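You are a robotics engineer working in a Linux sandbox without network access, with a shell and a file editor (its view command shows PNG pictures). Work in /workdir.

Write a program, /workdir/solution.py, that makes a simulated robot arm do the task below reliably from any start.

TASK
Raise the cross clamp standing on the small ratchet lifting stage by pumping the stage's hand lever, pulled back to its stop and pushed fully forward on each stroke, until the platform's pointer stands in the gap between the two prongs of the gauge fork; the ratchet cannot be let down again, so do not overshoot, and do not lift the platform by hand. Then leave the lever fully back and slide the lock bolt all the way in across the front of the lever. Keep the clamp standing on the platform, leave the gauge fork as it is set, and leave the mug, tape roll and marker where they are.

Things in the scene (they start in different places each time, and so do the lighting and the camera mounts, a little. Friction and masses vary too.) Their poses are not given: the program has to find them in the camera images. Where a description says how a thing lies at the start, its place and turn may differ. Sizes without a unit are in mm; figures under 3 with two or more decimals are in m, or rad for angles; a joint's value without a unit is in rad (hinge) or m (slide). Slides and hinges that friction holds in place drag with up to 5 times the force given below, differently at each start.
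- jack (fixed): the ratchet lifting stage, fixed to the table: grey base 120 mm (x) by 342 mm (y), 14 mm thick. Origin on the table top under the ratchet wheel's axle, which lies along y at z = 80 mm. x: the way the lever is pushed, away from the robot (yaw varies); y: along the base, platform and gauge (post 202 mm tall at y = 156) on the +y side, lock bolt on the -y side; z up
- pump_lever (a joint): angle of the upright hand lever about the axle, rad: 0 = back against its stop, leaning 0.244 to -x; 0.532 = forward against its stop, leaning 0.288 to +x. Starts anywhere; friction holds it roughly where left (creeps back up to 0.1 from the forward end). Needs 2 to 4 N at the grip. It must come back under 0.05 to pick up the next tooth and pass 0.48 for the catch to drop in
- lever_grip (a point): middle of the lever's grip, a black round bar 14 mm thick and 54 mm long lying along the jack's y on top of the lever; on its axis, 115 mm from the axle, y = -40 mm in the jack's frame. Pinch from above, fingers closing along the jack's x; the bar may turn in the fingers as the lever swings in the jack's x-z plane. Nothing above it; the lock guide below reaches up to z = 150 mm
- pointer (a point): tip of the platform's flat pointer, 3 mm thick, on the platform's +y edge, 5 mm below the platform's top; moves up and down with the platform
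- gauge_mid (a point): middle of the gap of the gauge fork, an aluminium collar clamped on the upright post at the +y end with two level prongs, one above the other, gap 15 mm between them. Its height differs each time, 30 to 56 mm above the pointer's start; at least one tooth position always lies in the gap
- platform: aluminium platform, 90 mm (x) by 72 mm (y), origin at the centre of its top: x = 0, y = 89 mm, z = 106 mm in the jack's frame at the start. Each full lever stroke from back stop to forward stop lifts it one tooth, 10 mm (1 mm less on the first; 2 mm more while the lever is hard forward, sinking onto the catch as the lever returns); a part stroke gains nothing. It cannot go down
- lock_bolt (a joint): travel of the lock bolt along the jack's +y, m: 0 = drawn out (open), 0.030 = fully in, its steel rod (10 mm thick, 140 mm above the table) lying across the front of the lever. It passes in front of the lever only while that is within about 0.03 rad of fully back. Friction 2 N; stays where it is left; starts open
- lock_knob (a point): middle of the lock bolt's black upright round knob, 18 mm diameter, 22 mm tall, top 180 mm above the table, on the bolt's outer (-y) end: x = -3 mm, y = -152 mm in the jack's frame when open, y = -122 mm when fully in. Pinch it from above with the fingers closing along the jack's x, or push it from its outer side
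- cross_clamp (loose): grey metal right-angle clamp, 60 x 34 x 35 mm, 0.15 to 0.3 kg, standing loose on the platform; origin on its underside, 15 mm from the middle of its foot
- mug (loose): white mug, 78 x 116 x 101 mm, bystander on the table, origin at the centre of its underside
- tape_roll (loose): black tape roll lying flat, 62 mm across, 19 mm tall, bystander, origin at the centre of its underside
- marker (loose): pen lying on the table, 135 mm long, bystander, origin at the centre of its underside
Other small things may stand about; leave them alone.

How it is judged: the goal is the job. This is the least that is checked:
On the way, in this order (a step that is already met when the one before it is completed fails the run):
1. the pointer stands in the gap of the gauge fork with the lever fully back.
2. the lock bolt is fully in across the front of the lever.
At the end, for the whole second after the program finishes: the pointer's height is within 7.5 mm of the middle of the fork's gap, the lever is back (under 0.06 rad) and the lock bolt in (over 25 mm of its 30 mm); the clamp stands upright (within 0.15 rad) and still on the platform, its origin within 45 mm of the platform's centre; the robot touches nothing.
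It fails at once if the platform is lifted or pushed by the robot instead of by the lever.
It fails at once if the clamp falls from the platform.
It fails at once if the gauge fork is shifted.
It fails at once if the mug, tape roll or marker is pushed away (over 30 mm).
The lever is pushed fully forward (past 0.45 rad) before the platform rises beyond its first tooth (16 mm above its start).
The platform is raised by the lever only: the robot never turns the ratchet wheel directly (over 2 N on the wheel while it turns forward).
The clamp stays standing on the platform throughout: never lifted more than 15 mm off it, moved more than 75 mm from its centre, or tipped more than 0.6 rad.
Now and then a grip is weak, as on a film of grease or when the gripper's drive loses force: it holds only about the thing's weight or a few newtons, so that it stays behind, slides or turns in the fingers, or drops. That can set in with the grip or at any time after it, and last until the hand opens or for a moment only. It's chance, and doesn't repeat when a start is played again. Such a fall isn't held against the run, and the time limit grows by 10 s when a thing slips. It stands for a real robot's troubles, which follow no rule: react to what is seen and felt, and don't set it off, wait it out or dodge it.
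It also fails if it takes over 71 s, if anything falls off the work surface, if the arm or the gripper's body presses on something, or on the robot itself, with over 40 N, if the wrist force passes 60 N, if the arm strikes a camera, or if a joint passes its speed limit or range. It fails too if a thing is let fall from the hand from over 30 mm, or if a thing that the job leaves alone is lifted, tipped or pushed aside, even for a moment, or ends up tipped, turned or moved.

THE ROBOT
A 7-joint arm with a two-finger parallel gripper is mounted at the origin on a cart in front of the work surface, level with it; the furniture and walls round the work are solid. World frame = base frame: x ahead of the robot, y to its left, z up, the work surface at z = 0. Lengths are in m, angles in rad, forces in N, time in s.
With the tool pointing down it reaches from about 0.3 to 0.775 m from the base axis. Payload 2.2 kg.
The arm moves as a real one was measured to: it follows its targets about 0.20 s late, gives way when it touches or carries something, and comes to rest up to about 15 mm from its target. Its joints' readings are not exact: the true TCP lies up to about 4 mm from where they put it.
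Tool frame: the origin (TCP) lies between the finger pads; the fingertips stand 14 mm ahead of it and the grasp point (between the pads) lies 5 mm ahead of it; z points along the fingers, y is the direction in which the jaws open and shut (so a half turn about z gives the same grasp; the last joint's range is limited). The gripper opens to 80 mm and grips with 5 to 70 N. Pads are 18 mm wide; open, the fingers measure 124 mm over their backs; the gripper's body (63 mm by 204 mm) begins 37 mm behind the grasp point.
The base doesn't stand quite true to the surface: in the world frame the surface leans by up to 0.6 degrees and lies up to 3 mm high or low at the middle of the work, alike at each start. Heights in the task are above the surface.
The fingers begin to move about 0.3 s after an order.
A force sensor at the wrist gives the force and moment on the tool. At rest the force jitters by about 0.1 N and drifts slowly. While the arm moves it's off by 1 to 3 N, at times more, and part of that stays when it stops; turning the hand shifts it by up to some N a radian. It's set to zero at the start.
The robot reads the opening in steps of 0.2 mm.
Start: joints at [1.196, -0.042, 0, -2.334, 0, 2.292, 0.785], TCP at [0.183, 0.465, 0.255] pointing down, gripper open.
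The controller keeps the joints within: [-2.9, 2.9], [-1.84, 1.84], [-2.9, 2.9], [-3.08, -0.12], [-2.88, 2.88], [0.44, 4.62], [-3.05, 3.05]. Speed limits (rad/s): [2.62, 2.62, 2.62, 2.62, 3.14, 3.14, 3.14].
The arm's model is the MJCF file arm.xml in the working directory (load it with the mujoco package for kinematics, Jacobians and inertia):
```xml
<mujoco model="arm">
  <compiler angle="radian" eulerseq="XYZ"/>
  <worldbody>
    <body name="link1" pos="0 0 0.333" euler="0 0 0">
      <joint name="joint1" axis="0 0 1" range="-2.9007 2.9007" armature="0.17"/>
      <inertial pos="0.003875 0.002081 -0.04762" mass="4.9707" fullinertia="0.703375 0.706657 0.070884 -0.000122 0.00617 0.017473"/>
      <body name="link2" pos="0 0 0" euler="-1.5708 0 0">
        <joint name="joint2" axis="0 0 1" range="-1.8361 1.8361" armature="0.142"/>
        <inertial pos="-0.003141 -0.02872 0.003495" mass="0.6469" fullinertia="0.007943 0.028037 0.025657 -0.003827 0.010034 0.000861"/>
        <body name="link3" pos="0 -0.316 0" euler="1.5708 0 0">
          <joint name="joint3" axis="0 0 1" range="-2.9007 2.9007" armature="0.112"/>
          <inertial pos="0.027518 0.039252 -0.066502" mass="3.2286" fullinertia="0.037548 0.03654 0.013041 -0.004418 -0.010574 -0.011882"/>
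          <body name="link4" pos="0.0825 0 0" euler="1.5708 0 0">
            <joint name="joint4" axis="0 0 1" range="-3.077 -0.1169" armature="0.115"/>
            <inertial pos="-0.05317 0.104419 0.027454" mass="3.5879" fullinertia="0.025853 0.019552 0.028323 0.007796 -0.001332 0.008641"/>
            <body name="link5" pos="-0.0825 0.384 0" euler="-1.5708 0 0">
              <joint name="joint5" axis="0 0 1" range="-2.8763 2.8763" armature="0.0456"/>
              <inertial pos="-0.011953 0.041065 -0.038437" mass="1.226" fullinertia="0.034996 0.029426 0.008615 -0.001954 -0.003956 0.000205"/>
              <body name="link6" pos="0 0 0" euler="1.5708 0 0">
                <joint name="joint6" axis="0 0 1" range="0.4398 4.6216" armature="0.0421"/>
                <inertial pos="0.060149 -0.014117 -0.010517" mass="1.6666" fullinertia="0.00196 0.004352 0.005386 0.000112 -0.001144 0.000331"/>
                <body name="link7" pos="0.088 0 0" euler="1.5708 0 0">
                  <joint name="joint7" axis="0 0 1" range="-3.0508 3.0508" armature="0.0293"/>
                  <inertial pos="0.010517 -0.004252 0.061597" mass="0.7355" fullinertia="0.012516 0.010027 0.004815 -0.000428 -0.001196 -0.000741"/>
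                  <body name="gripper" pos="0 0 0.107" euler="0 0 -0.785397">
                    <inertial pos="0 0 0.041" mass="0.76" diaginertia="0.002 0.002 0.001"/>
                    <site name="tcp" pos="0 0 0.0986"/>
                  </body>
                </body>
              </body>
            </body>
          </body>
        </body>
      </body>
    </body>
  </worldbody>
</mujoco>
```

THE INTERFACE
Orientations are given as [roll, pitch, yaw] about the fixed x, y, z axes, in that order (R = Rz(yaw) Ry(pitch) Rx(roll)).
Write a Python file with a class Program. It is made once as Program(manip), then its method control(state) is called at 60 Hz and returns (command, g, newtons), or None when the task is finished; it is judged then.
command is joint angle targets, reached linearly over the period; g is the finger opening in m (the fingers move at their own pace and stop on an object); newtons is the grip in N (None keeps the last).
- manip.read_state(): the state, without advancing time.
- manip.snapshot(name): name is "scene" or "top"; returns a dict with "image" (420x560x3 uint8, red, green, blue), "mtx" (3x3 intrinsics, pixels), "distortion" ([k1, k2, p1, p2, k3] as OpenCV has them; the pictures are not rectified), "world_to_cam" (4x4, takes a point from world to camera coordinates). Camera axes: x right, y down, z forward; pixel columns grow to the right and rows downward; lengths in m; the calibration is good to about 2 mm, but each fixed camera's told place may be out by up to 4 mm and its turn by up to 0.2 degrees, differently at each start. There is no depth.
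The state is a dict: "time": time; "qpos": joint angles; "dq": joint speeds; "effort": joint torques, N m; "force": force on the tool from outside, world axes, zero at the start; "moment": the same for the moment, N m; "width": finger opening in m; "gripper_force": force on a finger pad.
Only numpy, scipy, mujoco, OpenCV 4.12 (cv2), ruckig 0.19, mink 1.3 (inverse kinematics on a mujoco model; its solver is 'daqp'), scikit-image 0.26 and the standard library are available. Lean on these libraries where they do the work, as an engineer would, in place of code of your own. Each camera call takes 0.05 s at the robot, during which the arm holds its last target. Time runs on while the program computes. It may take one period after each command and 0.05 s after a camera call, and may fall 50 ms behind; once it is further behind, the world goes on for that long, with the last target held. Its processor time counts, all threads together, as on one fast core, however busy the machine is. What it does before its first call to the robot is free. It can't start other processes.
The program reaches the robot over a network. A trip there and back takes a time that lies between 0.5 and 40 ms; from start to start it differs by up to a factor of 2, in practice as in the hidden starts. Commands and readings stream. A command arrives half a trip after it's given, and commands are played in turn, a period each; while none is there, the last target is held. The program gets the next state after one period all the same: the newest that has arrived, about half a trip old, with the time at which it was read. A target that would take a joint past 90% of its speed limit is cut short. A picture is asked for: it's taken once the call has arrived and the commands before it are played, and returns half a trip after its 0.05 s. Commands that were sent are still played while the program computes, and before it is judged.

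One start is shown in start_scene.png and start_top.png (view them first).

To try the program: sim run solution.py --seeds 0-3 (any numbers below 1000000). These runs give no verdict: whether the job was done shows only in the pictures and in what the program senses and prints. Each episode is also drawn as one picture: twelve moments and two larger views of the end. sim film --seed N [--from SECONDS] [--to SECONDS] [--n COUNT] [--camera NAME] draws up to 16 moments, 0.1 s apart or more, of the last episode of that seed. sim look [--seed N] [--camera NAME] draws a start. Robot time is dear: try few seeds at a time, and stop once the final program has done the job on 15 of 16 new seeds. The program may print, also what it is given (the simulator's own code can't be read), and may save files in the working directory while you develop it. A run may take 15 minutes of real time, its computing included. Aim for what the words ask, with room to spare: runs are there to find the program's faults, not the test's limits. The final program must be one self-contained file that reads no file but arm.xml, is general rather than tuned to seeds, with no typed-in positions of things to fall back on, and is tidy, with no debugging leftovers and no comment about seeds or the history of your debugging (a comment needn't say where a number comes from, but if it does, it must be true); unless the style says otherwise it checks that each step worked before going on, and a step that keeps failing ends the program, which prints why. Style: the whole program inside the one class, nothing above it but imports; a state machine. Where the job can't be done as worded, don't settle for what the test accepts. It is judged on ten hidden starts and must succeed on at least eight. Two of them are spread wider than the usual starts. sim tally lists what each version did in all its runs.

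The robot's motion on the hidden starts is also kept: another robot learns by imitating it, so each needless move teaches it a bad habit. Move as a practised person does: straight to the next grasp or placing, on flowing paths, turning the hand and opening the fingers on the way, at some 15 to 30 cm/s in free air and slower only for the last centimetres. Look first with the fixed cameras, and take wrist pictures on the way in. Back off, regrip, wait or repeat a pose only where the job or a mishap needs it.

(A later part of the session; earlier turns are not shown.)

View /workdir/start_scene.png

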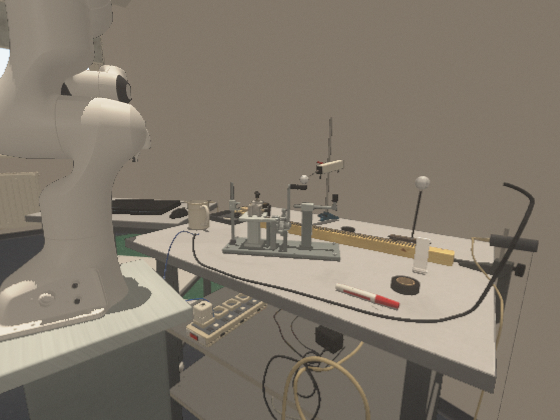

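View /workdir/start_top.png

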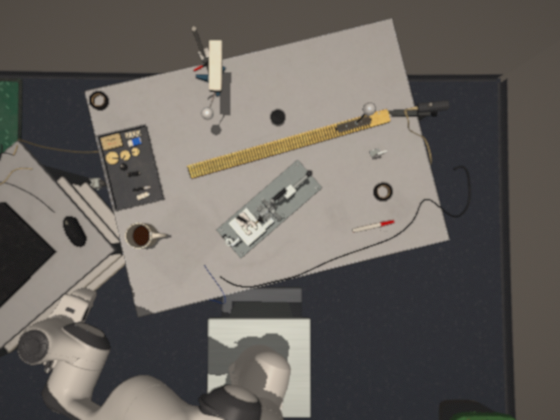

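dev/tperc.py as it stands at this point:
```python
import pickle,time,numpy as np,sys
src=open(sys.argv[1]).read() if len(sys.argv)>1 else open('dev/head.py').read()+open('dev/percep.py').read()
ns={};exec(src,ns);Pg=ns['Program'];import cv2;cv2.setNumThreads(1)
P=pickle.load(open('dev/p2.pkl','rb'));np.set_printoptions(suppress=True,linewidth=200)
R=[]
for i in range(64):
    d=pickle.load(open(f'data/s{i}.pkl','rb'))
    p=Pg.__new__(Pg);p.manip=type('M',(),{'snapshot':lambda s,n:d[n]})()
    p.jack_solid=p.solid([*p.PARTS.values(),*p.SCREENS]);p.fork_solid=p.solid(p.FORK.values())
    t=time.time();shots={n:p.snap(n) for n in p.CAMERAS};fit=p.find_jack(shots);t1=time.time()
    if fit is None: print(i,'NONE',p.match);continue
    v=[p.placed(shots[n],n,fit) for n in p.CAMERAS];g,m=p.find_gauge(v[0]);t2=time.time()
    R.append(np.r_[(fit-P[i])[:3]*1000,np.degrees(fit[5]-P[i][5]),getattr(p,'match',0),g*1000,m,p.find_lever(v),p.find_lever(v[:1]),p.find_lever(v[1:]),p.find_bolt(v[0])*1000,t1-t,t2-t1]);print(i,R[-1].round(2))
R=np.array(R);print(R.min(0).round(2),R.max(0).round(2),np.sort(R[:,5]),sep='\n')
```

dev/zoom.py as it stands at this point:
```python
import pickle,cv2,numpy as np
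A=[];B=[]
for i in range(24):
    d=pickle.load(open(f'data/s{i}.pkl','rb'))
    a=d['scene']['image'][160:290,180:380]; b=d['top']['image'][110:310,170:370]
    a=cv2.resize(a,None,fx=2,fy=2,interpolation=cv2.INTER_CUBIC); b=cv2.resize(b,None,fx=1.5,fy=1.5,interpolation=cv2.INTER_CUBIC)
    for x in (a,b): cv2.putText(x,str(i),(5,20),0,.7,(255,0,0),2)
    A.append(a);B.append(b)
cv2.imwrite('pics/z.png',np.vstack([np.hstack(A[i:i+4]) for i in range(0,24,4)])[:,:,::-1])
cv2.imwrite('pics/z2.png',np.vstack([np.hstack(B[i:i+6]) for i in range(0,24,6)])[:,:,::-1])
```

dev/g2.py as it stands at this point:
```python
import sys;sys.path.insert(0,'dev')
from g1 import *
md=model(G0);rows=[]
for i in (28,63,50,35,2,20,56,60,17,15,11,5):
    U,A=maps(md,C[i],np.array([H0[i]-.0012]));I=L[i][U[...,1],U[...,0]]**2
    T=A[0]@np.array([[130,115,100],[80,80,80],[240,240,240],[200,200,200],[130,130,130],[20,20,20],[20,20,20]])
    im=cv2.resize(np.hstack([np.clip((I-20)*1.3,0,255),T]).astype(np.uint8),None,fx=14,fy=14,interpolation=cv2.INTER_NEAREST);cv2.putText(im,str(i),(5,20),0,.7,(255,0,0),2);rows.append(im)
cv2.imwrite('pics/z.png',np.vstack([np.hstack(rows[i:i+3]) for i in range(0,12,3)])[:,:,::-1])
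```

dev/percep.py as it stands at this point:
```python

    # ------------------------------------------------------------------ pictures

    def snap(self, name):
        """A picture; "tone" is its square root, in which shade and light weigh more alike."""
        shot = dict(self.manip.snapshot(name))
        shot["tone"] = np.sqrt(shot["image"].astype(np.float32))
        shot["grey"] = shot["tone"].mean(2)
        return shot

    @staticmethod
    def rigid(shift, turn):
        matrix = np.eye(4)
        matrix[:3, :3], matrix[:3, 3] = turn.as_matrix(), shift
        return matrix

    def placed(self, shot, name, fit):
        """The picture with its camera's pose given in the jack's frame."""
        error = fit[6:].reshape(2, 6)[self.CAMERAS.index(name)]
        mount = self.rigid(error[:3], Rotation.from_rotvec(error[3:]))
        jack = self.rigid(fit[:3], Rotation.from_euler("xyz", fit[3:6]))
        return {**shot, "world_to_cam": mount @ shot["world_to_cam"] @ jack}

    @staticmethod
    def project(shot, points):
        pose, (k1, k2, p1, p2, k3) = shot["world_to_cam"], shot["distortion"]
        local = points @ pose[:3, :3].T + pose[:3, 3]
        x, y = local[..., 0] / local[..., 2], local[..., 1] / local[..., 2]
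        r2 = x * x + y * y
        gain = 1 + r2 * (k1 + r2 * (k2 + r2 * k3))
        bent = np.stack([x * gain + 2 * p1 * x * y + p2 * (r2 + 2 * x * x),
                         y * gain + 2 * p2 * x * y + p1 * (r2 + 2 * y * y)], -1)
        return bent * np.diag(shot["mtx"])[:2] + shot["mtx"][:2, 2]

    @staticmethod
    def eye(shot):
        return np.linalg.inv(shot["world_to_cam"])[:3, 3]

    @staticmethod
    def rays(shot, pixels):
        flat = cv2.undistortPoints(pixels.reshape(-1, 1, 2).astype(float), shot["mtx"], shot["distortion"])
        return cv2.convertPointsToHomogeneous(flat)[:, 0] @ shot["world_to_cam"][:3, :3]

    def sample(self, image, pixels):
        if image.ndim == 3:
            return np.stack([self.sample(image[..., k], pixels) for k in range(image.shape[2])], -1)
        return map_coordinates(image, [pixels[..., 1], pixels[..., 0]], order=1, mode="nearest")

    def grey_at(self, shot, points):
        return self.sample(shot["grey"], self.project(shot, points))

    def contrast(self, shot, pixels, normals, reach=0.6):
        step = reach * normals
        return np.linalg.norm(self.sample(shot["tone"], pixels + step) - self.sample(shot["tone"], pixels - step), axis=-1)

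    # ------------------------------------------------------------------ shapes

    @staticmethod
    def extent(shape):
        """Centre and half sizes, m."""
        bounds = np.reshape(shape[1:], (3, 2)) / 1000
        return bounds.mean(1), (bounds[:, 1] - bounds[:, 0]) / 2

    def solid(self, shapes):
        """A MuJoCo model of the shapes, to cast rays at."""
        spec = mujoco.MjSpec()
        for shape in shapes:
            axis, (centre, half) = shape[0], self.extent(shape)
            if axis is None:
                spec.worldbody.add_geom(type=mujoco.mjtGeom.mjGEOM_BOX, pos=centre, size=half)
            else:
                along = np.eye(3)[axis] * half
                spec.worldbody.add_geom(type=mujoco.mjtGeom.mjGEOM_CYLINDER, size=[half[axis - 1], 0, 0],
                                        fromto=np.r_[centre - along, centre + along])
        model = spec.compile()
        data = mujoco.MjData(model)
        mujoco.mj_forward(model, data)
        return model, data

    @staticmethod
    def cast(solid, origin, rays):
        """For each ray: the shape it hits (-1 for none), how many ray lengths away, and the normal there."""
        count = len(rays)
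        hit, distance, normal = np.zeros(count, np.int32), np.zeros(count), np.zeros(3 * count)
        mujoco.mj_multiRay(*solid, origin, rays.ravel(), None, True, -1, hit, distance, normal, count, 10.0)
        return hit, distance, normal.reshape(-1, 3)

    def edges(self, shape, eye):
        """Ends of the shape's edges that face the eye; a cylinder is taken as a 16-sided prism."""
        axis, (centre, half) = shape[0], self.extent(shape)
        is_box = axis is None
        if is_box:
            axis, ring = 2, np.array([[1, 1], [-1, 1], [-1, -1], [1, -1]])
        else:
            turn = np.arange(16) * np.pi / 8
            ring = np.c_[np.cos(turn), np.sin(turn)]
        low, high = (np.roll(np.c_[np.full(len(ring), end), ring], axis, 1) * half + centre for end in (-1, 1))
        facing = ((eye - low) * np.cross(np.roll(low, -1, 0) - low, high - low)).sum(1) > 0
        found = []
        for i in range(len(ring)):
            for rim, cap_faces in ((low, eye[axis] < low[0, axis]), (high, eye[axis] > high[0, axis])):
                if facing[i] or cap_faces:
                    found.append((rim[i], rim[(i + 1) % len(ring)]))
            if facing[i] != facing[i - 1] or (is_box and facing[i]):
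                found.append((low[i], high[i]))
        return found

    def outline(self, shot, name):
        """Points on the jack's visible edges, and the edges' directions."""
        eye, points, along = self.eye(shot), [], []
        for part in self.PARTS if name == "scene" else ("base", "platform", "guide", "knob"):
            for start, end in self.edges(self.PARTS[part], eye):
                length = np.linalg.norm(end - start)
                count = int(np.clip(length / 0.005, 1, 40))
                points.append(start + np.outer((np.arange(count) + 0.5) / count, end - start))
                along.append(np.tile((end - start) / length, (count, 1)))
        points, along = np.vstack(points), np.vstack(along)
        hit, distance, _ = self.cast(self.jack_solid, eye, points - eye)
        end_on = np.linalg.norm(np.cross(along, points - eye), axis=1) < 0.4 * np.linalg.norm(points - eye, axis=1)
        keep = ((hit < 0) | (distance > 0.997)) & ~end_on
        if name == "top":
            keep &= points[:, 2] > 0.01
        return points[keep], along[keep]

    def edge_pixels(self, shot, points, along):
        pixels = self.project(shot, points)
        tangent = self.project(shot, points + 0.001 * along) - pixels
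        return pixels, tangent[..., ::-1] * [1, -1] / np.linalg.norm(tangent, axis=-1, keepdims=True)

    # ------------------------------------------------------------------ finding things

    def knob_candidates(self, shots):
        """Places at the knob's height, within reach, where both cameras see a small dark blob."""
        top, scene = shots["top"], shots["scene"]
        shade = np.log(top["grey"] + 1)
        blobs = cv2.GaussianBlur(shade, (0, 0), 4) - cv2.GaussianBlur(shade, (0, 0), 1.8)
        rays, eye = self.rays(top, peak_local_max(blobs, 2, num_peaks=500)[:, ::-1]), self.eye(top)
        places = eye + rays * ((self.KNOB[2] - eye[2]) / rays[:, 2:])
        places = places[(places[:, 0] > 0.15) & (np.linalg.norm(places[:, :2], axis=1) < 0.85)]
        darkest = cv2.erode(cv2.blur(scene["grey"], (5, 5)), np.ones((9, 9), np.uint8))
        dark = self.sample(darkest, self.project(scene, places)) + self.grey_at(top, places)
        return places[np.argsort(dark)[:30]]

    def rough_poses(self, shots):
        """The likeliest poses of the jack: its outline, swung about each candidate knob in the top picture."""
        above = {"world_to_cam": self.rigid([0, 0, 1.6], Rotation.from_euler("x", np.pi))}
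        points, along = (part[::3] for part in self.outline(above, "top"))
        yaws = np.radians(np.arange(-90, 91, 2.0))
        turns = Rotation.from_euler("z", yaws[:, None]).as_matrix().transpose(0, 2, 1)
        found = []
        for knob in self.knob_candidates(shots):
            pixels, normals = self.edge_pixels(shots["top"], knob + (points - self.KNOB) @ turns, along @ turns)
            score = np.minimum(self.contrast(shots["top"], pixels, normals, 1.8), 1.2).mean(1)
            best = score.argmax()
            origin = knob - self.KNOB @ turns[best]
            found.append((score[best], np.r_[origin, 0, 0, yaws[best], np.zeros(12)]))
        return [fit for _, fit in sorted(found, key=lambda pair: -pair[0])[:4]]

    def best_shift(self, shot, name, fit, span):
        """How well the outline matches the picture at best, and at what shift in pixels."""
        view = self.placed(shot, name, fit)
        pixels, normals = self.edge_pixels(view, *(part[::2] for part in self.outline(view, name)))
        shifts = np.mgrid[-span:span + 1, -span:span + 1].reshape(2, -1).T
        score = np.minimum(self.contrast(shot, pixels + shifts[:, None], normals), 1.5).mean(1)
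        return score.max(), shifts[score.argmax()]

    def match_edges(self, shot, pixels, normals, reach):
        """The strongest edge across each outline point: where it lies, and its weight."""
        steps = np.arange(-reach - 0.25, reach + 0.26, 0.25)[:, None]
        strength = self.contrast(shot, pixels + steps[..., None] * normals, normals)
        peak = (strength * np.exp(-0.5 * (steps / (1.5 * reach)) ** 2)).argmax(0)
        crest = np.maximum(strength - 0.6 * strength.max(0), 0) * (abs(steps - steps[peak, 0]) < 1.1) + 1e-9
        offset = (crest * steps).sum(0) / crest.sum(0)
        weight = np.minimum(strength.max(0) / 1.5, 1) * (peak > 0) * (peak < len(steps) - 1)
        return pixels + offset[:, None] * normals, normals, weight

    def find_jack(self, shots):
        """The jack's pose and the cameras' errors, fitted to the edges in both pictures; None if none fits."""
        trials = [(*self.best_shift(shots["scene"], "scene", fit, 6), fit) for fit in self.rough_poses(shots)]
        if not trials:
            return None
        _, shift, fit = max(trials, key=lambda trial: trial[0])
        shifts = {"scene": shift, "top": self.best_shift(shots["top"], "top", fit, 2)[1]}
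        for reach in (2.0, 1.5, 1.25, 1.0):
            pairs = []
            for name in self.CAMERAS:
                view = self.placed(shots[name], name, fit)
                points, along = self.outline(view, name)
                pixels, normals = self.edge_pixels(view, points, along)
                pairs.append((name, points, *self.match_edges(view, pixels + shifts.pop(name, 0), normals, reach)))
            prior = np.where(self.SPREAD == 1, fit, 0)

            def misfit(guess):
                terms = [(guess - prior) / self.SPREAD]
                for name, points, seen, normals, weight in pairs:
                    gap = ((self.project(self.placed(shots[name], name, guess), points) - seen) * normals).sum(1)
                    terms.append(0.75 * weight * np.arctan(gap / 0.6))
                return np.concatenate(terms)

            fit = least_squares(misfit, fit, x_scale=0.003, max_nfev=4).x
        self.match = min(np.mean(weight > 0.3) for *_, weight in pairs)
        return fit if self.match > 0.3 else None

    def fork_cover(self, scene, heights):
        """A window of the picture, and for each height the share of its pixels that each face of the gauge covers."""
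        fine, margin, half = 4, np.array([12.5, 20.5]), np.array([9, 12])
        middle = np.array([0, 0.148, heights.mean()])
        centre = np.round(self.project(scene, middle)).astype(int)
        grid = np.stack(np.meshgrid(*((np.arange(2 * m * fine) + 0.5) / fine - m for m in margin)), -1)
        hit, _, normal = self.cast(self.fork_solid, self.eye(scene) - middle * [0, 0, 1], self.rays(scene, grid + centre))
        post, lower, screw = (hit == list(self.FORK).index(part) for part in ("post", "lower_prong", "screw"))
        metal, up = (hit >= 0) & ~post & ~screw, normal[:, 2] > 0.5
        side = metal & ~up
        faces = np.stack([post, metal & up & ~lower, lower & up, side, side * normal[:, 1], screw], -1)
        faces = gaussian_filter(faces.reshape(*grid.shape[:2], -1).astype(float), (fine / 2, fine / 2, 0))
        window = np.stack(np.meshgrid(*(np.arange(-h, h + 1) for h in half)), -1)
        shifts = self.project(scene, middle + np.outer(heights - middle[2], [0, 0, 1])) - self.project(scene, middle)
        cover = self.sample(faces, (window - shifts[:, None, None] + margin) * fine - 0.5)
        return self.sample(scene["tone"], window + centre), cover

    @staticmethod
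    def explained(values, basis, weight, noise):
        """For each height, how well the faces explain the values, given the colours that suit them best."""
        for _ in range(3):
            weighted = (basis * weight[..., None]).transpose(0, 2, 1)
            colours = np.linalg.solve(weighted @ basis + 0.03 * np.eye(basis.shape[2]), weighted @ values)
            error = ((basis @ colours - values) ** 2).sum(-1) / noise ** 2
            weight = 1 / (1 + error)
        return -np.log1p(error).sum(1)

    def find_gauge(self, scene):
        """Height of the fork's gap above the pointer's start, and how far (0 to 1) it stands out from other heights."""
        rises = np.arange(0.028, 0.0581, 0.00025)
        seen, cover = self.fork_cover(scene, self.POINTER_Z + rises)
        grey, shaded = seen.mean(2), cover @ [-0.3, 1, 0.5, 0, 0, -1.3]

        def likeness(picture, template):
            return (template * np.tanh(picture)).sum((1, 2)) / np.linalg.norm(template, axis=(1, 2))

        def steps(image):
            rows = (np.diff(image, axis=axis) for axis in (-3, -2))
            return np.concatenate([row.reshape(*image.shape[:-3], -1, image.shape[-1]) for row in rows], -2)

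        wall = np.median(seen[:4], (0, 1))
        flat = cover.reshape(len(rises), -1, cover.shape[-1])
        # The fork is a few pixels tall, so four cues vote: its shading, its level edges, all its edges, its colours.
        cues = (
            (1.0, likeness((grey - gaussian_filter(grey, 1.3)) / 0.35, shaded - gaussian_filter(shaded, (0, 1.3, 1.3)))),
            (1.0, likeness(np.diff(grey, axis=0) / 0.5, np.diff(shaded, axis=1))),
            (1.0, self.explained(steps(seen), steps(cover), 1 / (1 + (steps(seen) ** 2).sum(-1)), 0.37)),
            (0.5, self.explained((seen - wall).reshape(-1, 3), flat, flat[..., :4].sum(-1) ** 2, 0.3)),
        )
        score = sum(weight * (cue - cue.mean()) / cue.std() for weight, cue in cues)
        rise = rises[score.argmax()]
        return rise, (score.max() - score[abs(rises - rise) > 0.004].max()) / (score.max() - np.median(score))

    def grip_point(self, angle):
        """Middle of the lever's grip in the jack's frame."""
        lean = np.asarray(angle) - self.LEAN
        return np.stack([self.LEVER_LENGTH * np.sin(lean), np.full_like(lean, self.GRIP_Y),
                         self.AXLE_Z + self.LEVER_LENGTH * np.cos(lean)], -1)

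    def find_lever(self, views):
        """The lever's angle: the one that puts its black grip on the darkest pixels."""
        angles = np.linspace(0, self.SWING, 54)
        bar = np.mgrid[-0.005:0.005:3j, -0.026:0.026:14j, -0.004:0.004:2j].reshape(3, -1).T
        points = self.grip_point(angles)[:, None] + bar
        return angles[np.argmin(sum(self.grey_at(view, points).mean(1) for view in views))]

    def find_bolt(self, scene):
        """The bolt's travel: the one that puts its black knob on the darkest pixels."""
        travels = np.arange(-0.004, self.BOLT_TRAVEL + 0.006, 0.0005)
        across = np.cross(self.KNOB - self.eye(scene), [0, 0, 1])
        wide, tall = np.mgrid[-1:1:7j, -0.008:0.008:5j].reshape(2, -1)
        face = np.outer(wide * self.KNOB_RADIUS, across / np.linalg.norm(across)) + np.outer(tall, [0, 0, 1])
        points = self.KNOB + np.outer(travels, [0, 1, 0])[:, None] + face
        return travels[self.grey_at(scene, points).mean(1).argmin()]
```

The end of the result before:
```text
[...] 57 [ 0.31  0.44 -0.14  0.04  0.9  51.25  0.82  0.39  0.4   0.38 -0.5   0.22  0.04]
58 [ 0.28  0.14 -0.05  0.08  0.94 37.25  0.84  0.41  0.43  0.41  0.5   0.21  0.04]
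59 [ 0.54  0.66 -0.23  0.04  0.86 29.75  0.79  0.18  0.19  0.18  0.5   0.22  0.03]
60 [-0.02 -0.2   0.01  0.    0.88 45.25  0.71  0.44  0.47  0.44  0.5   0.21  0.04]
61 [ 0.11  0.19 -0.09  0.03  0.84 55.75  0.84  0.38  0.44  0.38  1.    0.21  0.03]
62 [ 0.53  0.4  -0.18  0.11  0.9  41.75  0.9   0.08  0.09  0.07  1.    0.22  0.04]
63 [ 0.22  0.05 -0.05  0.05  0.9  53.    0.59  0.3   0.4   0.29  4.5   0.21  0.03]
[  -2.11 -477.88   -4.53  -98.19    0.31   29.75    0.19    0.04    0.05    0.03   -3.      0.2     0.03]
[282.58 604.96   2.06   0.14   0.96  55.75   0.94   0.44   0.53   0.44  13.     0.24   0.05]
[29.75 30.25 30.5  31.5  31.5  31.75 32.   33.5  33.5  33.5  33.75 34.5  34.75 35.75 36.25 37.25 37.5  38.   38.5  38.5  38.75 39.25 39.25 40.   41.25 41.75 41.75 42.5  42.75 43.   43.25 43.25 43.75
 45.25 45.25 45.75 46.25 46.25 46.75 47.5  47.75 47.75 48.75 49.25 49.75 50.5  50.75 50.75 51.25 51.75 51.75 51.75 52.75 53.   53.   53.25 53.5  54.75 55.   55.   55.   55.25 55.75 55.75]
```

```bash
cd /workdir; export OMP_NUM_THREADS=1 OPENBLAS_NUM_THREADS=1
cat > dev/t2.py <<'E'
import pickle,time,numpy as np,sys,cv2
src=open('dev/head.py').read()+open('dev/percep.py').read()
ns={};exec(src,ns);Pg=ns['Program']
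P=pickle.load(open('dev/p2.pkl','rb'));np.set_printoptions(suppress=True,linewidth=200);A=[]
for i in range(64):
    d=pickle.load(open(f'data/s{i}.pkl','rb'))
    p=Pg.__new__(Pg);p.manip=type('M',(),{'snapshot':lambda s,n:d[n]})()
    p.jack_solid=p.solid([*p.PARTS.values(),*p.SCREENS])
    shots={n:p.snap(n) for n in p.CAMERAS};K=p.knob_candidates(shots)
    from scipy.spatial.transform import Rotation as R
    k=P[i][:3]+R.from_euler('z',P[i][5]).apply(p.KNOB);e=np.linalg.norm(K-k,axis=1)
    r=p.rough_poses(shots)
    print(i,len(K),e.argmin(),(e.min()*1000).round(1),[(np.linalg.norm(f[:2]-P[i][:2])*1000).round().item() for f in r],np.degrees(r[0][5]-P[i][5]).round(1),[round(float(p.best_shift(shots['scene'],'scene',f,6)[0]),2) for f in r],p.best_shift(shots['scene'],'scene',r[0],6)[1])
    if i in(41,45,25,15):A.append(np.hstack([cv2.resize(d['top']['image'][130:280,170:370],None,fx=3,fy=3),cv2.resize(d['scene']['image'][150:300,180:400],None,fx=3,fy=3)]))
cv2.imwrite('pics/z.png',np.vstack(A)[:,:,::-1])
E
python dev/t2.py
```

View /workdir/pics/z.png

```text
0 30 2 4.2 [4.0, 511.0, 493.0, 450.0] -0.5 [1.1, 0.42, 0.45, 0.41] [ 0 -1]
1 30 0 8.2 [10.0, 248.0, 197.0, 441.0] 1.1 [1.15, 0.71, 0.68, 0.43] [ 4 -1]
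2 30 3 3.2 [4.0, 537.0, 653.0, 408.0] -0.8 [1.1, 0.42, 0.44, 0.55] [0 0]
3 30 10 3.9 [5.0, 464.0, 615.0, 522.0] 0.7 [1.16, 0.51, 0.51, 0.52] [-1 -1]
4 30 3 5.3 [5.0, 167.0, 529.0, 433.0] -0.3 [1.2, 0.56, 0.51, 0.41] [ 1 -1]
5 30 8 6.8 [9.0, 528.0, 521.0, 47.0] 0.7 [1.33, 0.48, 0.48, 0.69] [ 1 -2]
6 30 22 2.8 [2.0, 413.0, 418.0, 428.0] -0.4 [1.18, 0.42, 0.42, 0.41] [-1 -2]
7 30 4 1.8 [3.0, 503.0, 546.0, 584.0] 1.3 [1.21, 0.63, 0.59, 0.45] [1 0]
8 30 19 5.5 [6.0, 455.0, 389.0, 664.0] 0.1 [1.25, 0.46, 0.45, 0.46] [ 1 -1]
9 30 0 2.8 [4.0, 389.0, 46.0, 152.0] -0.8 [1.2, 0.68, 0.67, 0.62] [-1 -1]
10 30 2 3.9 [4.0, 147.0, 511.0, 146.0] 0.5 [1.2, 0.6, 0.32, 0.62] [ 1 -2]
11 30 0 6.9 [6.0, 121.0, 111.0, 618.0] -0.6 [1.05, 0.59, 0.58, 0.57] [2 0]
12 30 18 3.4 [4.0, 455.0, 495.0, 427.0] 0.3 [1.25, 0.53, 0.53, 0.53] [1 0]
13 30 6 2.5 [2.0, 38.0, 452.0, 460.0] -0.1 [1.21, 0.79, 0.49, 0.5] [ 0 -1]
14 30 11 2.0 [5.0, 582.0, 131.0, 131.0] 1.4 [1.06, 0.44, 0.51, 0.58] [ 1 -2]
15 30 6 7.8 [8.0, 466.0, 518.0, 435.0] 0.6 [1.22, 0.49, 0.45, 0.48] [4 0]
16 30 3 7.0 [9.0, 371.0, 480.0, 376.0] 1.0 [1.23, 0.5, 0.48, 0.52] [ 2 -1]
17 30 2 5.4 [5.0, 452.0, 105.0, 231.0] 0.0 [1.26, 0.38, 0.6, 0.59] [ 2 -1]
18 30 7 4.2 [4.0, 329.0, 325.0, 229.0] -0.4 [1.17, 0.6, 0.6, 0.74] [1 0]
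19 30 2 4.6 [5.0, 23.0, 247.0, 145.0] -0.2 [1.16, 1.12, 0.73, 0.57] [1 1]
20 30 0 4.6 [9.0, 408.0, 382.0, 42.0] 1.5 [1.03, 0.63, 0.69, 0.97] [ 1 -2]
21 30 7 3.9 [2.0, 455.0, 141.0, 178.0] 0.5 [1.25, 0.45, 0.66, 0.73] [ 0 -2]
22 30 13 4.1 [4.0, 581.0, 608.0, 482.0] 0.3 [1.2, 0.54, 0.5, 0.43] [1 0]
23 30 0 2.7 [4.0, 193.0, 382.0, 408.0] 0.4 [1.08, 0.68, 0.64, 0.55] [ 0 -1]
24 30 1 6.9 [7.0, 503.0, 434.0, 653.0] 0.1 [1.27, 0.59, 0.46, 0.42] [3 1]
25 30 20 221.1 [549.0, 358.0, 419.0, 458.0] -20.9 [1.12, 0.59, 0.62, 0.75] [3 0]
26 30 5 0.9 [4.0, 181.0, 707.0, 239.0] 1.5 [1.23, 0.75, 0.44, 0.72] [1 0]
27 30 0 4.7 [4.0, 476.0, 198.0, 167.0] -0.2 [1.27, 0.4, 0.62, 0.69] [0 0]
28 30 4 5.9 [6.0, 507.0, 524.0, 477.0] -0.0 [1.25, 0.5, 0.41, 0.44] [2 0]
29 30 0 9.3 [8.0, 450.0, 221.0, 173.0] -1.2 [1.12, 0.41, 0.64, 0.75] [ 4 -1]
30 30 0 4.9 [6.0, 229.0, 138.0, 432.0] 0.6 [1.11, 0.57, 0.6, 0.43] [ 1 -1]
31 30 7 5.5 [5.0, 471.0, 649.0, 469.0] -0.1 [1.19, 0.52, 0.56, 0.39] [ 1 -1]
32 30 6 5.9 [6.0, 426.0, 422.0, 477.0] -0.7 [1.21, 0.54, 0.51, 0.47] [1 1]
33 30 0 4.9 [5.0, 645.0, 496.0, 655.0] 0.1 [1.18, 0.37, 0.35, 0.44] [ 2 -1]
34 30 11 4.0 [7.0, 230.0, 384.0, 153.0] 1.1 [1.16, 0.75, 0.4, 0.63] [ 1 -1]
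35 30 7 4.4 [4.0, 25.0, 37.0, 299.0] -0.0 [1.25, 0.82, 0.79, 0.58] [2 0]
36 30 0 5.4 [8.0, 387.0, 389.0, 247.0] 1.1 [1.22, 0.61, 0.58, 0.75] [ 2 -2]
37 30 9 2.2 [3.0, 407.0, 213.0, 493.0] -0.2 [1.1, 0.4, 0.79, 0.35] [-1  1]
38 30 3 4.4 [5.0, 494.0, 11.0, 923.0] -0.9 [1.19, 0.45, 1.05, 0.39] [1 1]
39 30 14 3.8 [5.0, 186.0, 238.0, 367.0] 0.7 [1.11, 0.59, 0.65, 0.65] [ 2 -1]
40 30 6 6.6 [6.0, 10.0, 512.0, 559.0] -0.2 [1.19, 0.92, 0.44, 0.37] [ 0 -3]
41 30 22 321.0 [883.0, 830.0, 604.0, 524.0] -46.8 [0.44, 0.47, 0.54, 0.48] [2 6]
42 30 6 2.8 [1.0, 118.0, 115.0, 211.0] -0.6 [1.2, 0.55, 0.57, 0.59] [0 0]
43 30 12 4.9 [6.0, 459.0, 554.0, 812.0] 1.2 [1.18, 0.55, 0.59, 0.37] [ 2 -2]
44 30 0 2.0 [1.0, 463.0, 506.0, 469.0] -0.5 [1.13, 0.52, 0.54, 0.42] [ 0 -1]
45 30 0 5.2 [5.0, 37.0, 121.0, 181.0] 0.3 [1.17, 0.81, 0.65, 0.63] [-3 -1]
46 30 10 2.3 [2.0, 524.0, 542.0, 589.0] -0.5 [1.22, 0.43, 0.47, 0.38] [0 1]
47 30 4 3.3 [2.0, 413.0, 417.0, 381.0] 0.4 [1.22, 0.48, 0.49, 0.46] [ 0 -1]
48 30 4 3.1 [1.0, 133.0, 160.0, 198.0] -0.8 [1.2, 0.68, 0.57, 0.69] [0 0]
49 30 11 2.9 [3.0, 16.0, 374.0, 155.0] 0.0 [1.29, 1.11, 0.55, 0.61] [-1 -1]
50 30 0 5.7 [6.0, 468.0, 461.0, 513.0] 0.0 [1.08, 0.38, 0.52, 0.45] [ 1 -1]
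51 30 9 3.0 [3.0, 400.0, 524.0, 140.0] -0.2 [1.21, 0.6, 0.51, 0.62] [1 0]
52 30 0 1.3 [2.0, 404.0, 394.0, 375.0] 0.4 [1.02, 0.54, 0.55, 0.54] [ 0 -1]
53 30 0 3.9 [6.0, 161.0, 367.0, 144.0] 0.8 [1.16, 0.62, 0.47, 0.57] [ 0 -1]
54 30 9 1.5 [2.0, 207.0, 498.0, 899.0] 1.1 [1.3, 0.73, 0.48, 0.4] [ 0 -1]
55 30 5 8.7 [7.0, 490.0, 536.0, 487.0] -1.1 [1.11, 0.47, 0.43, 0.43] [3 0]
56 30 0 3.4 [3.0, 326.0, 338.0, 353.0] 0.2 [0.99, 0.54, 0.55, 0.57] [ 0 -2]
57 30 4 2.4 [2.0, 310.0, 348.0, 190.0] -0.0 [1.22, 0.68, 0.67, 0.79] [-1  1]
58 30 11 1.8 [1.0, 410.0, 133.0, 432.0] -0.5 [1.12, 0.42, 0.53, 0.55] [ 0 -1]
59 30 7 2.1 [1.0, 239.0, 140.0, 484.0] -0.2 [1.12, 0.7, 0.65, 0.4] [-1 -1]
60 30 10 1.2 [1.0, 172.0, 167.0, 125.0] -0.0 [1.04, 0.67, 0.58, 0.65] [0 0]
61 30 7 2.6 [5.0, 470.0, 647.0, 114.0] 1.1 [1.15, 0.47, 0.46, 0.58] [ 1 -1]
62 30 0 6.9 [7.0, 451.0, 224.0, 468.0] 0.1 [1.21, 0.49, 0.63, 0.43] [ 3 -1]
63 30 2 7.4 [9.0, 200.0, 376.0, 438.0] 1.0 [1.12, 0.67, 0.37, 0.61] [ 3 -3]
```

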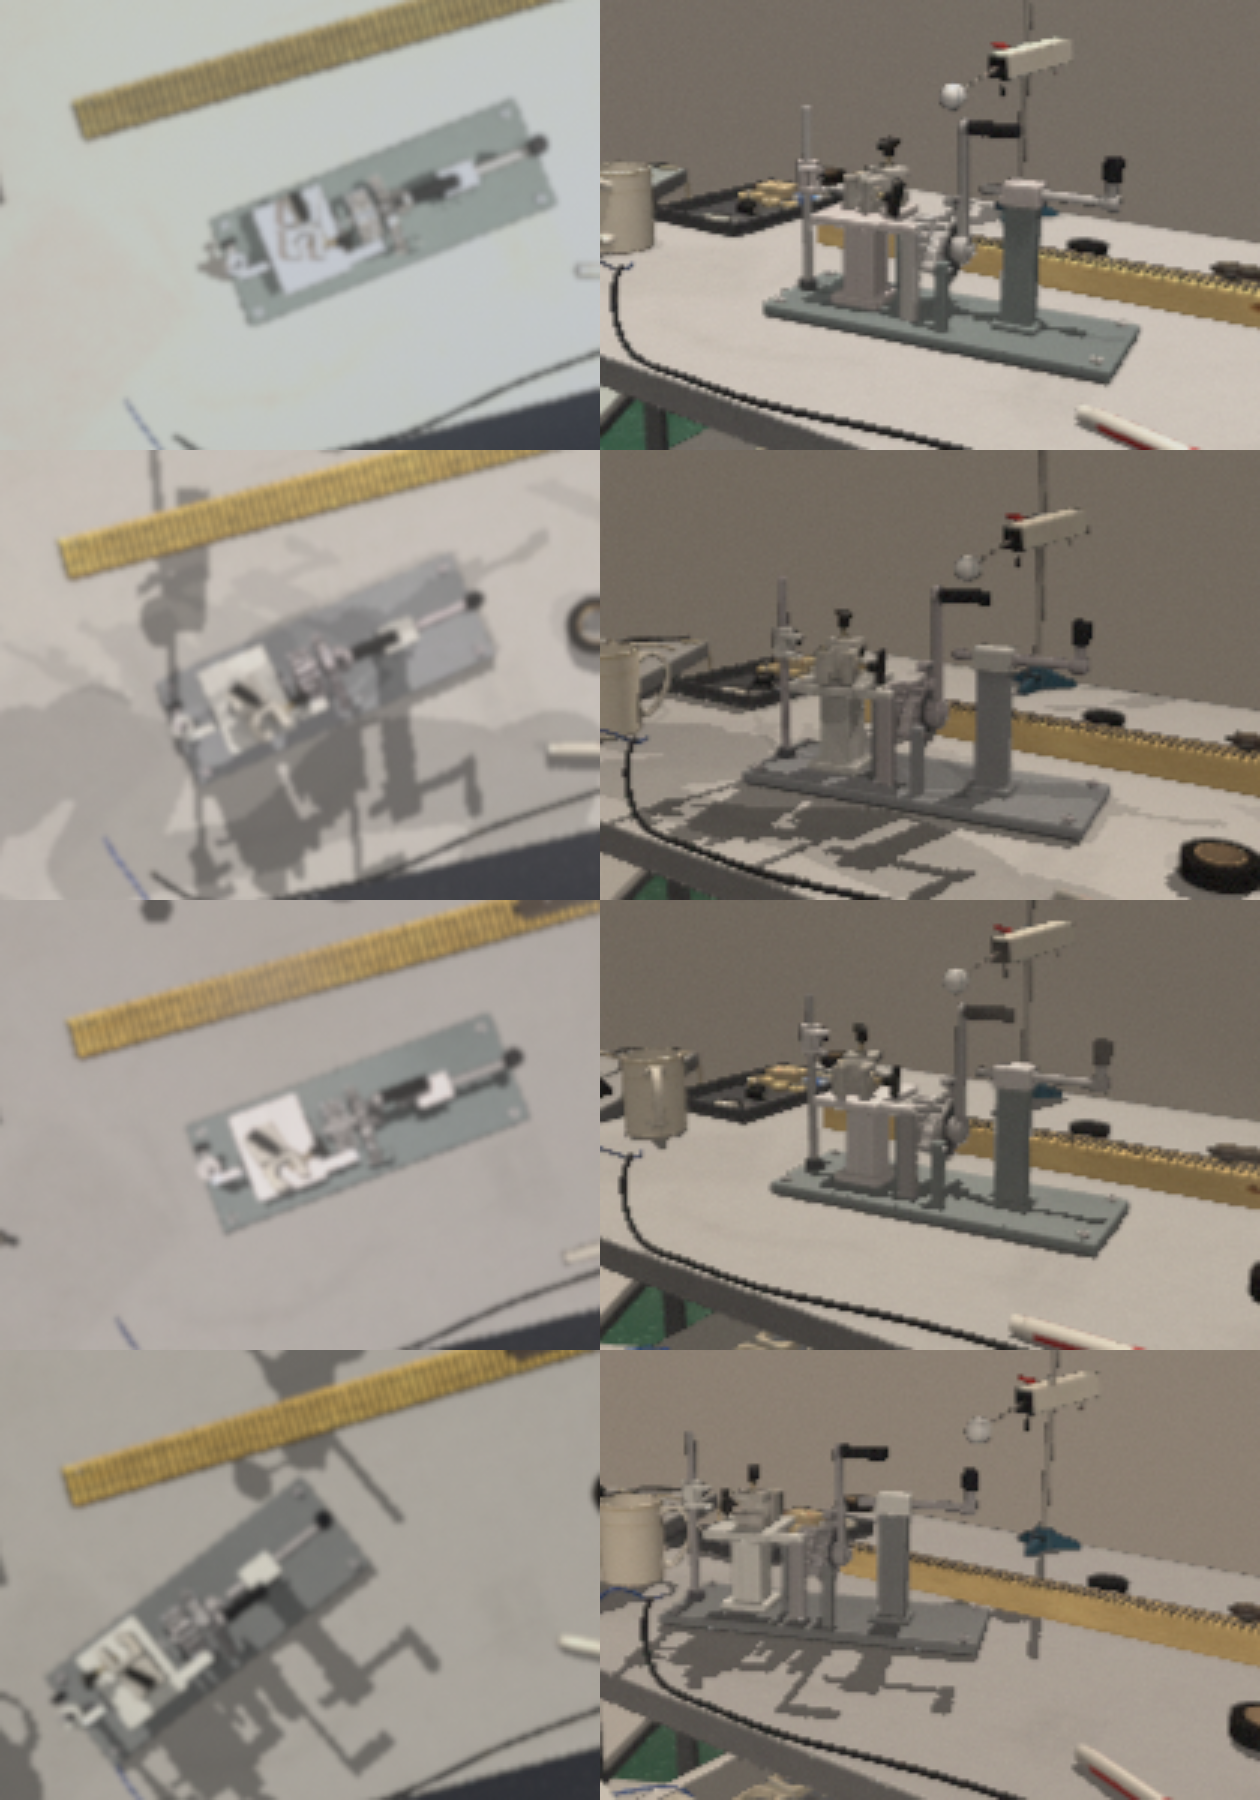

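```bash
cd /workdir; export OMP_NUM_THREADS=1 OPENBLAS_NUM_THREADS=1
python - <<'E'
s=open('dev/percep.py').read()
a=s.index('        shade = np.log(top');b=s.index('    def rough_poses')
s=s[:a]+'''
        def blobs(shot, size):
            shade = np.log(shot["grey"] + 1)
            return cv2.GaussianBlur(shade, (0, 0), 2.2 * size) - cv2.GaussianBlur(shade, (0, 0), size)

        from_top, from_side = blobs(top, 1.8), cv2.dilate(blobs(scene, 2.4), np.ones((9, 9), np.uint8))
        peaks = peak_local_max(from_top, 2, num_peaks=500)[:, ::-1]
        rays, eye = self.rays(top, peaks), self.eye(top)
        places = eye + rays * ((self.KNOB[2] - eye[2]) / rays[:, 2:])
        strength = np.minimum(self.sample(from_top, peaks), self.sample(from_side, self.project(scene, places)))
        in_reach = (places[:, 0] > 0.15) & (np.linalg.norm(places[:, :2], axis=1) < 0.85)
        return places[in_reach][np.argsort(-strength[in_reach])[:50]]

'''+s[b:]
s=s.replace('for reach in (2.0, 1.5, 1.25, 1.0):','for reach, outlier in ((2.0, 6.0), (2.0, 1.0), (1.5, 0.6), (1.25, 0.6), (1.0, 0.6)):').replace('0.75 * weight * np.arctan(gap / 0.6)','1.25 * weight * outlier * np.arctan(gap / outlier)').replace('self.match > 0.3','self.match > 0.7')
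open('dev/percep.py','w').write(s)
E
python dev/t2.py | awk '{print $3}' | sort -n | tail -8 | xargs; python dev/tperc.py | grep -E '^(15|41|45|63|25|\[|.*NONE)'
cat > dev/probe.py <<'E'

    def __init__(self, manip):
        cv2.setNumThreads(1)
        self.manip=manip
        self.jack_solid=self.solid([*self.PARTS.values(),*self.SCREENS]);self.fork_solid=self.solid(self.FORK.values())
        self.model=mujoco.MjModel.from_xml_path('arm.xml');self.data=mujoco.MjData(self.model)
        self.conf=mink.Configuration(self.model)
        self.task=mink.FrameTask('tcp','site',1.0,0.5);self.post=mink.PostureTask(self.model,0.01)
        self.log=[];self.pics=[];self.gen=self.run();self.g=.08;self.N=30;self.tag=''
    def fk(self,q):
        self.data.qpos[:]=q;mujoco.mj_kinematics(self.model,self.data);return self.data.site_xpos[0].copy(),self.data.site_xmat[0].reshape(3,3).copy()
    def ik(self,p,R):
        self.task.set_target(mink.SE3.from_rotation_and_translation(mink.SO3.from_matrix(R),p))
        for _ in range(2): self.conf.integrate_inplace(mink.solve_ik(self.conf,[self.task,self.post],1.,'daqp',1e-6),1.)
        self.ref=p;return self.conf.q.copy()
    def run(self):
        shots={n:self.snap(n) for n in self.CAMERAS};fit=self.fit=self.find_jack(shots);v=[self.placed(shots[n],n,fit) for n in self.CAMERAS]
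        self.pics.append(shots['scene']);rise,m=self.find_gauge(v[0]);a=self.find_lever(v);print(fit[:6],rise,m,a)
        Rj=Rotation.from_euler('xyz',fit[3:6]).as_matrix();W=lambda p:Rj@p+fit[:3];self.Rj=Rj
        q=self.st['qpos'];self.conf.update(q);self.post.set_target(q);p0,R0=self.fk(q)
        R1=Rj@np.array([[0,1,0],[1,0,0],[0,0,-1.]]);rv=Rotation.from_matrix(R1@R0.T).as_rotvec()
        mj=lambda u:u**3*(10-15*u+6*u*u)
        G=lambda a:W(self.grip_point(a)+[0,0,.003])
        p1=G(a)+[0,0,.04];self.g=.05;self.tag='go'
        for u in np.linspace(0,1,170):
            s=mj(u);yield self.ik(p0+(p1-p0)*s+[0,0,.04*np.sin(np.pi*s)],Rotation.from_rotvec(rv*s).as_matrix()@R0)
        def hold(n,tag):
            self.tag=tag
            for _ in range(n): yield self.ik(self.ref,R1)
        def line(b,n,tag):
            self.tag=tag;p=self.ref
            for u in np.linspace(0,1,n): yield self.ik(p+(b-p)*mj(u),R1)
        yield from hold(40,'h1')
        e=p1-self.fk(self.st['qpos'])[0];print('err',e@Rj)
        yield from line(G(a)+e,50,'down');yield from hold(40,'h2');print('err',(G(a)-self.fk(self.st['qpos'])[0])@Rj)
        self.g=0;yield from hold(70,'close');F0=self.st['force'].copy()
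        for k,d in enumerate((-1,1,-1,1,-1)):
            self.tag=f'st{k}'
            for i in range(300):
                a+=d*(.25 if k<3 else .5)/60;c=np.clip(a,0,.532)
                yield self.ik(G(c)+e+Rj[:,0]*(a-c)*.115,R1)
                if d*(F0-self.st['force'])@Rj[:,0]>16 or not -.3<a<.85:break
            yield from hold(30,'hs');self.pics.append(self.snap('scene'))
        self.g=.04;yield from hold(50,'open');yield from line(self.ref+[0,0,.04],50,'up');yield from hold(20,'end')
        self.pics.append(self.snap('scene'))
    def control(self,st):
        self.st=st;q=next(self.gen,None)
        if q is None:
            import pickle;pickle.dump((self.log,self.fit,[{k:v for k,v in p.items() if k not in('tone','grey')} for p in self.pics]),open(f'data/probe{int(self.fit[0]*1e4)}.pkl','wb'));return None
        p,R=self.fk(st['qpos']);self.log.append(dict(st,cmd=q,ref=self.ref,p=p,R=R,tag=self.tag))
        return q,self.g,self.N
E
cat dev/head.py dev/percep.py dev/probe.py > dev/run_probe.py; sim run dev/run_probe.py --seeds 0-1 --film; ls data/probe* pics
```

```text
1 1 1 1 2 2 2 18
15 [ 0.36  0.28 -0.13  0.04  0.88 31.    0.7   0.2   0.23  0.19  2.5   0.28  0.03]
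25 [ 282.64 -477.82    2.04  -21.78    0.91   33.5     0.85    0.2     0.22    0.19    0.5     0.28    0.04]
41 [ 0.63  0.44 -0.15  0.07  0.88 53.75  0.84  0.26  0.31  0.26 -1.    0.32  0.04]
45 [ 0.09  0.01 -0.12 -0.02  0.92 31.75  0.86  0.05  0.06  0.05  3.    0.31  0.04]
63 [ 0.19 -0.   -0.04  0.05  0.9  53.    0.59  0.3   0.4   0.29  4.5   0.33  0.04]
[  -0.17 -477.82   -0.24  -21.78    0.83   29.75    0.46    0.04    0.06    0.03   -1.5     0.26    0.03]
[282.64   0.84   2.04   0.23   0.96  55.75   0.94   0.44   0.53   0.44   4.5    0.33   0.05]
[29.75 31.   31.5  31.5  31.75 31.75 32.   33.5  33.5  33.5  33.75 34.5  34.75 35.75 36.25 37.25 37.5  37.75 38.5  38.5  38.75 39.25 39.25 40.   41.25 41.75 41.75 42.5  42.5  43.   43.25 43.25 43.75
seed 0: ran (27.79 s, 0.28 s of it while the program computed)
  peaks (forces smoothed over 0.04 s; joint_speed as a share of its limit): {'wrist_N': 27.33, 'joint_speed': 0.39}
  printed:
    [ 5.24695270e-01 -2.69608278e-02  2.07151577e-03 -3.47399436e-03
      4.63867777e-05  2.52793618e-01] 0.0335 0.6627506260254691 0.050188679245283016
    err [ 0.00645286 -0.00264958 -0.00076473]
    err [-0.00052374  0.00052987  0.00030134]
seed 1: ran (27.86 s, 0.3 s of it while the program computed)
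  peaks (forces smoothed over 0.04 s; joint_speed as a share of its limit): {'wrist_N': 22.39, 'joint_speed': 0.4}
  printed:
    [ 0.52759971  0.05460427  0.00061411 -0.00237361 -0.0059281   0.32939135] 0.04300000000000001 0.7828168110095135 0.2609811320754717
    err [ 0.00696435 -0.0014474  -0.00093574]
    err [-0.0006496   0.00043052  0.00035179]
seed 0 drawn, picture: /workdir/pics/film_68_0.png
seed 1 drawn, picture: /workdir/pics/film_68_1.png
2 run
data/probe5246.pkl
data/probe5275.pkl

pics:
film_68_0.png
film_68_1.png
look_1.png
look_2.png
part_0_0.png
z.png
z2.png
```

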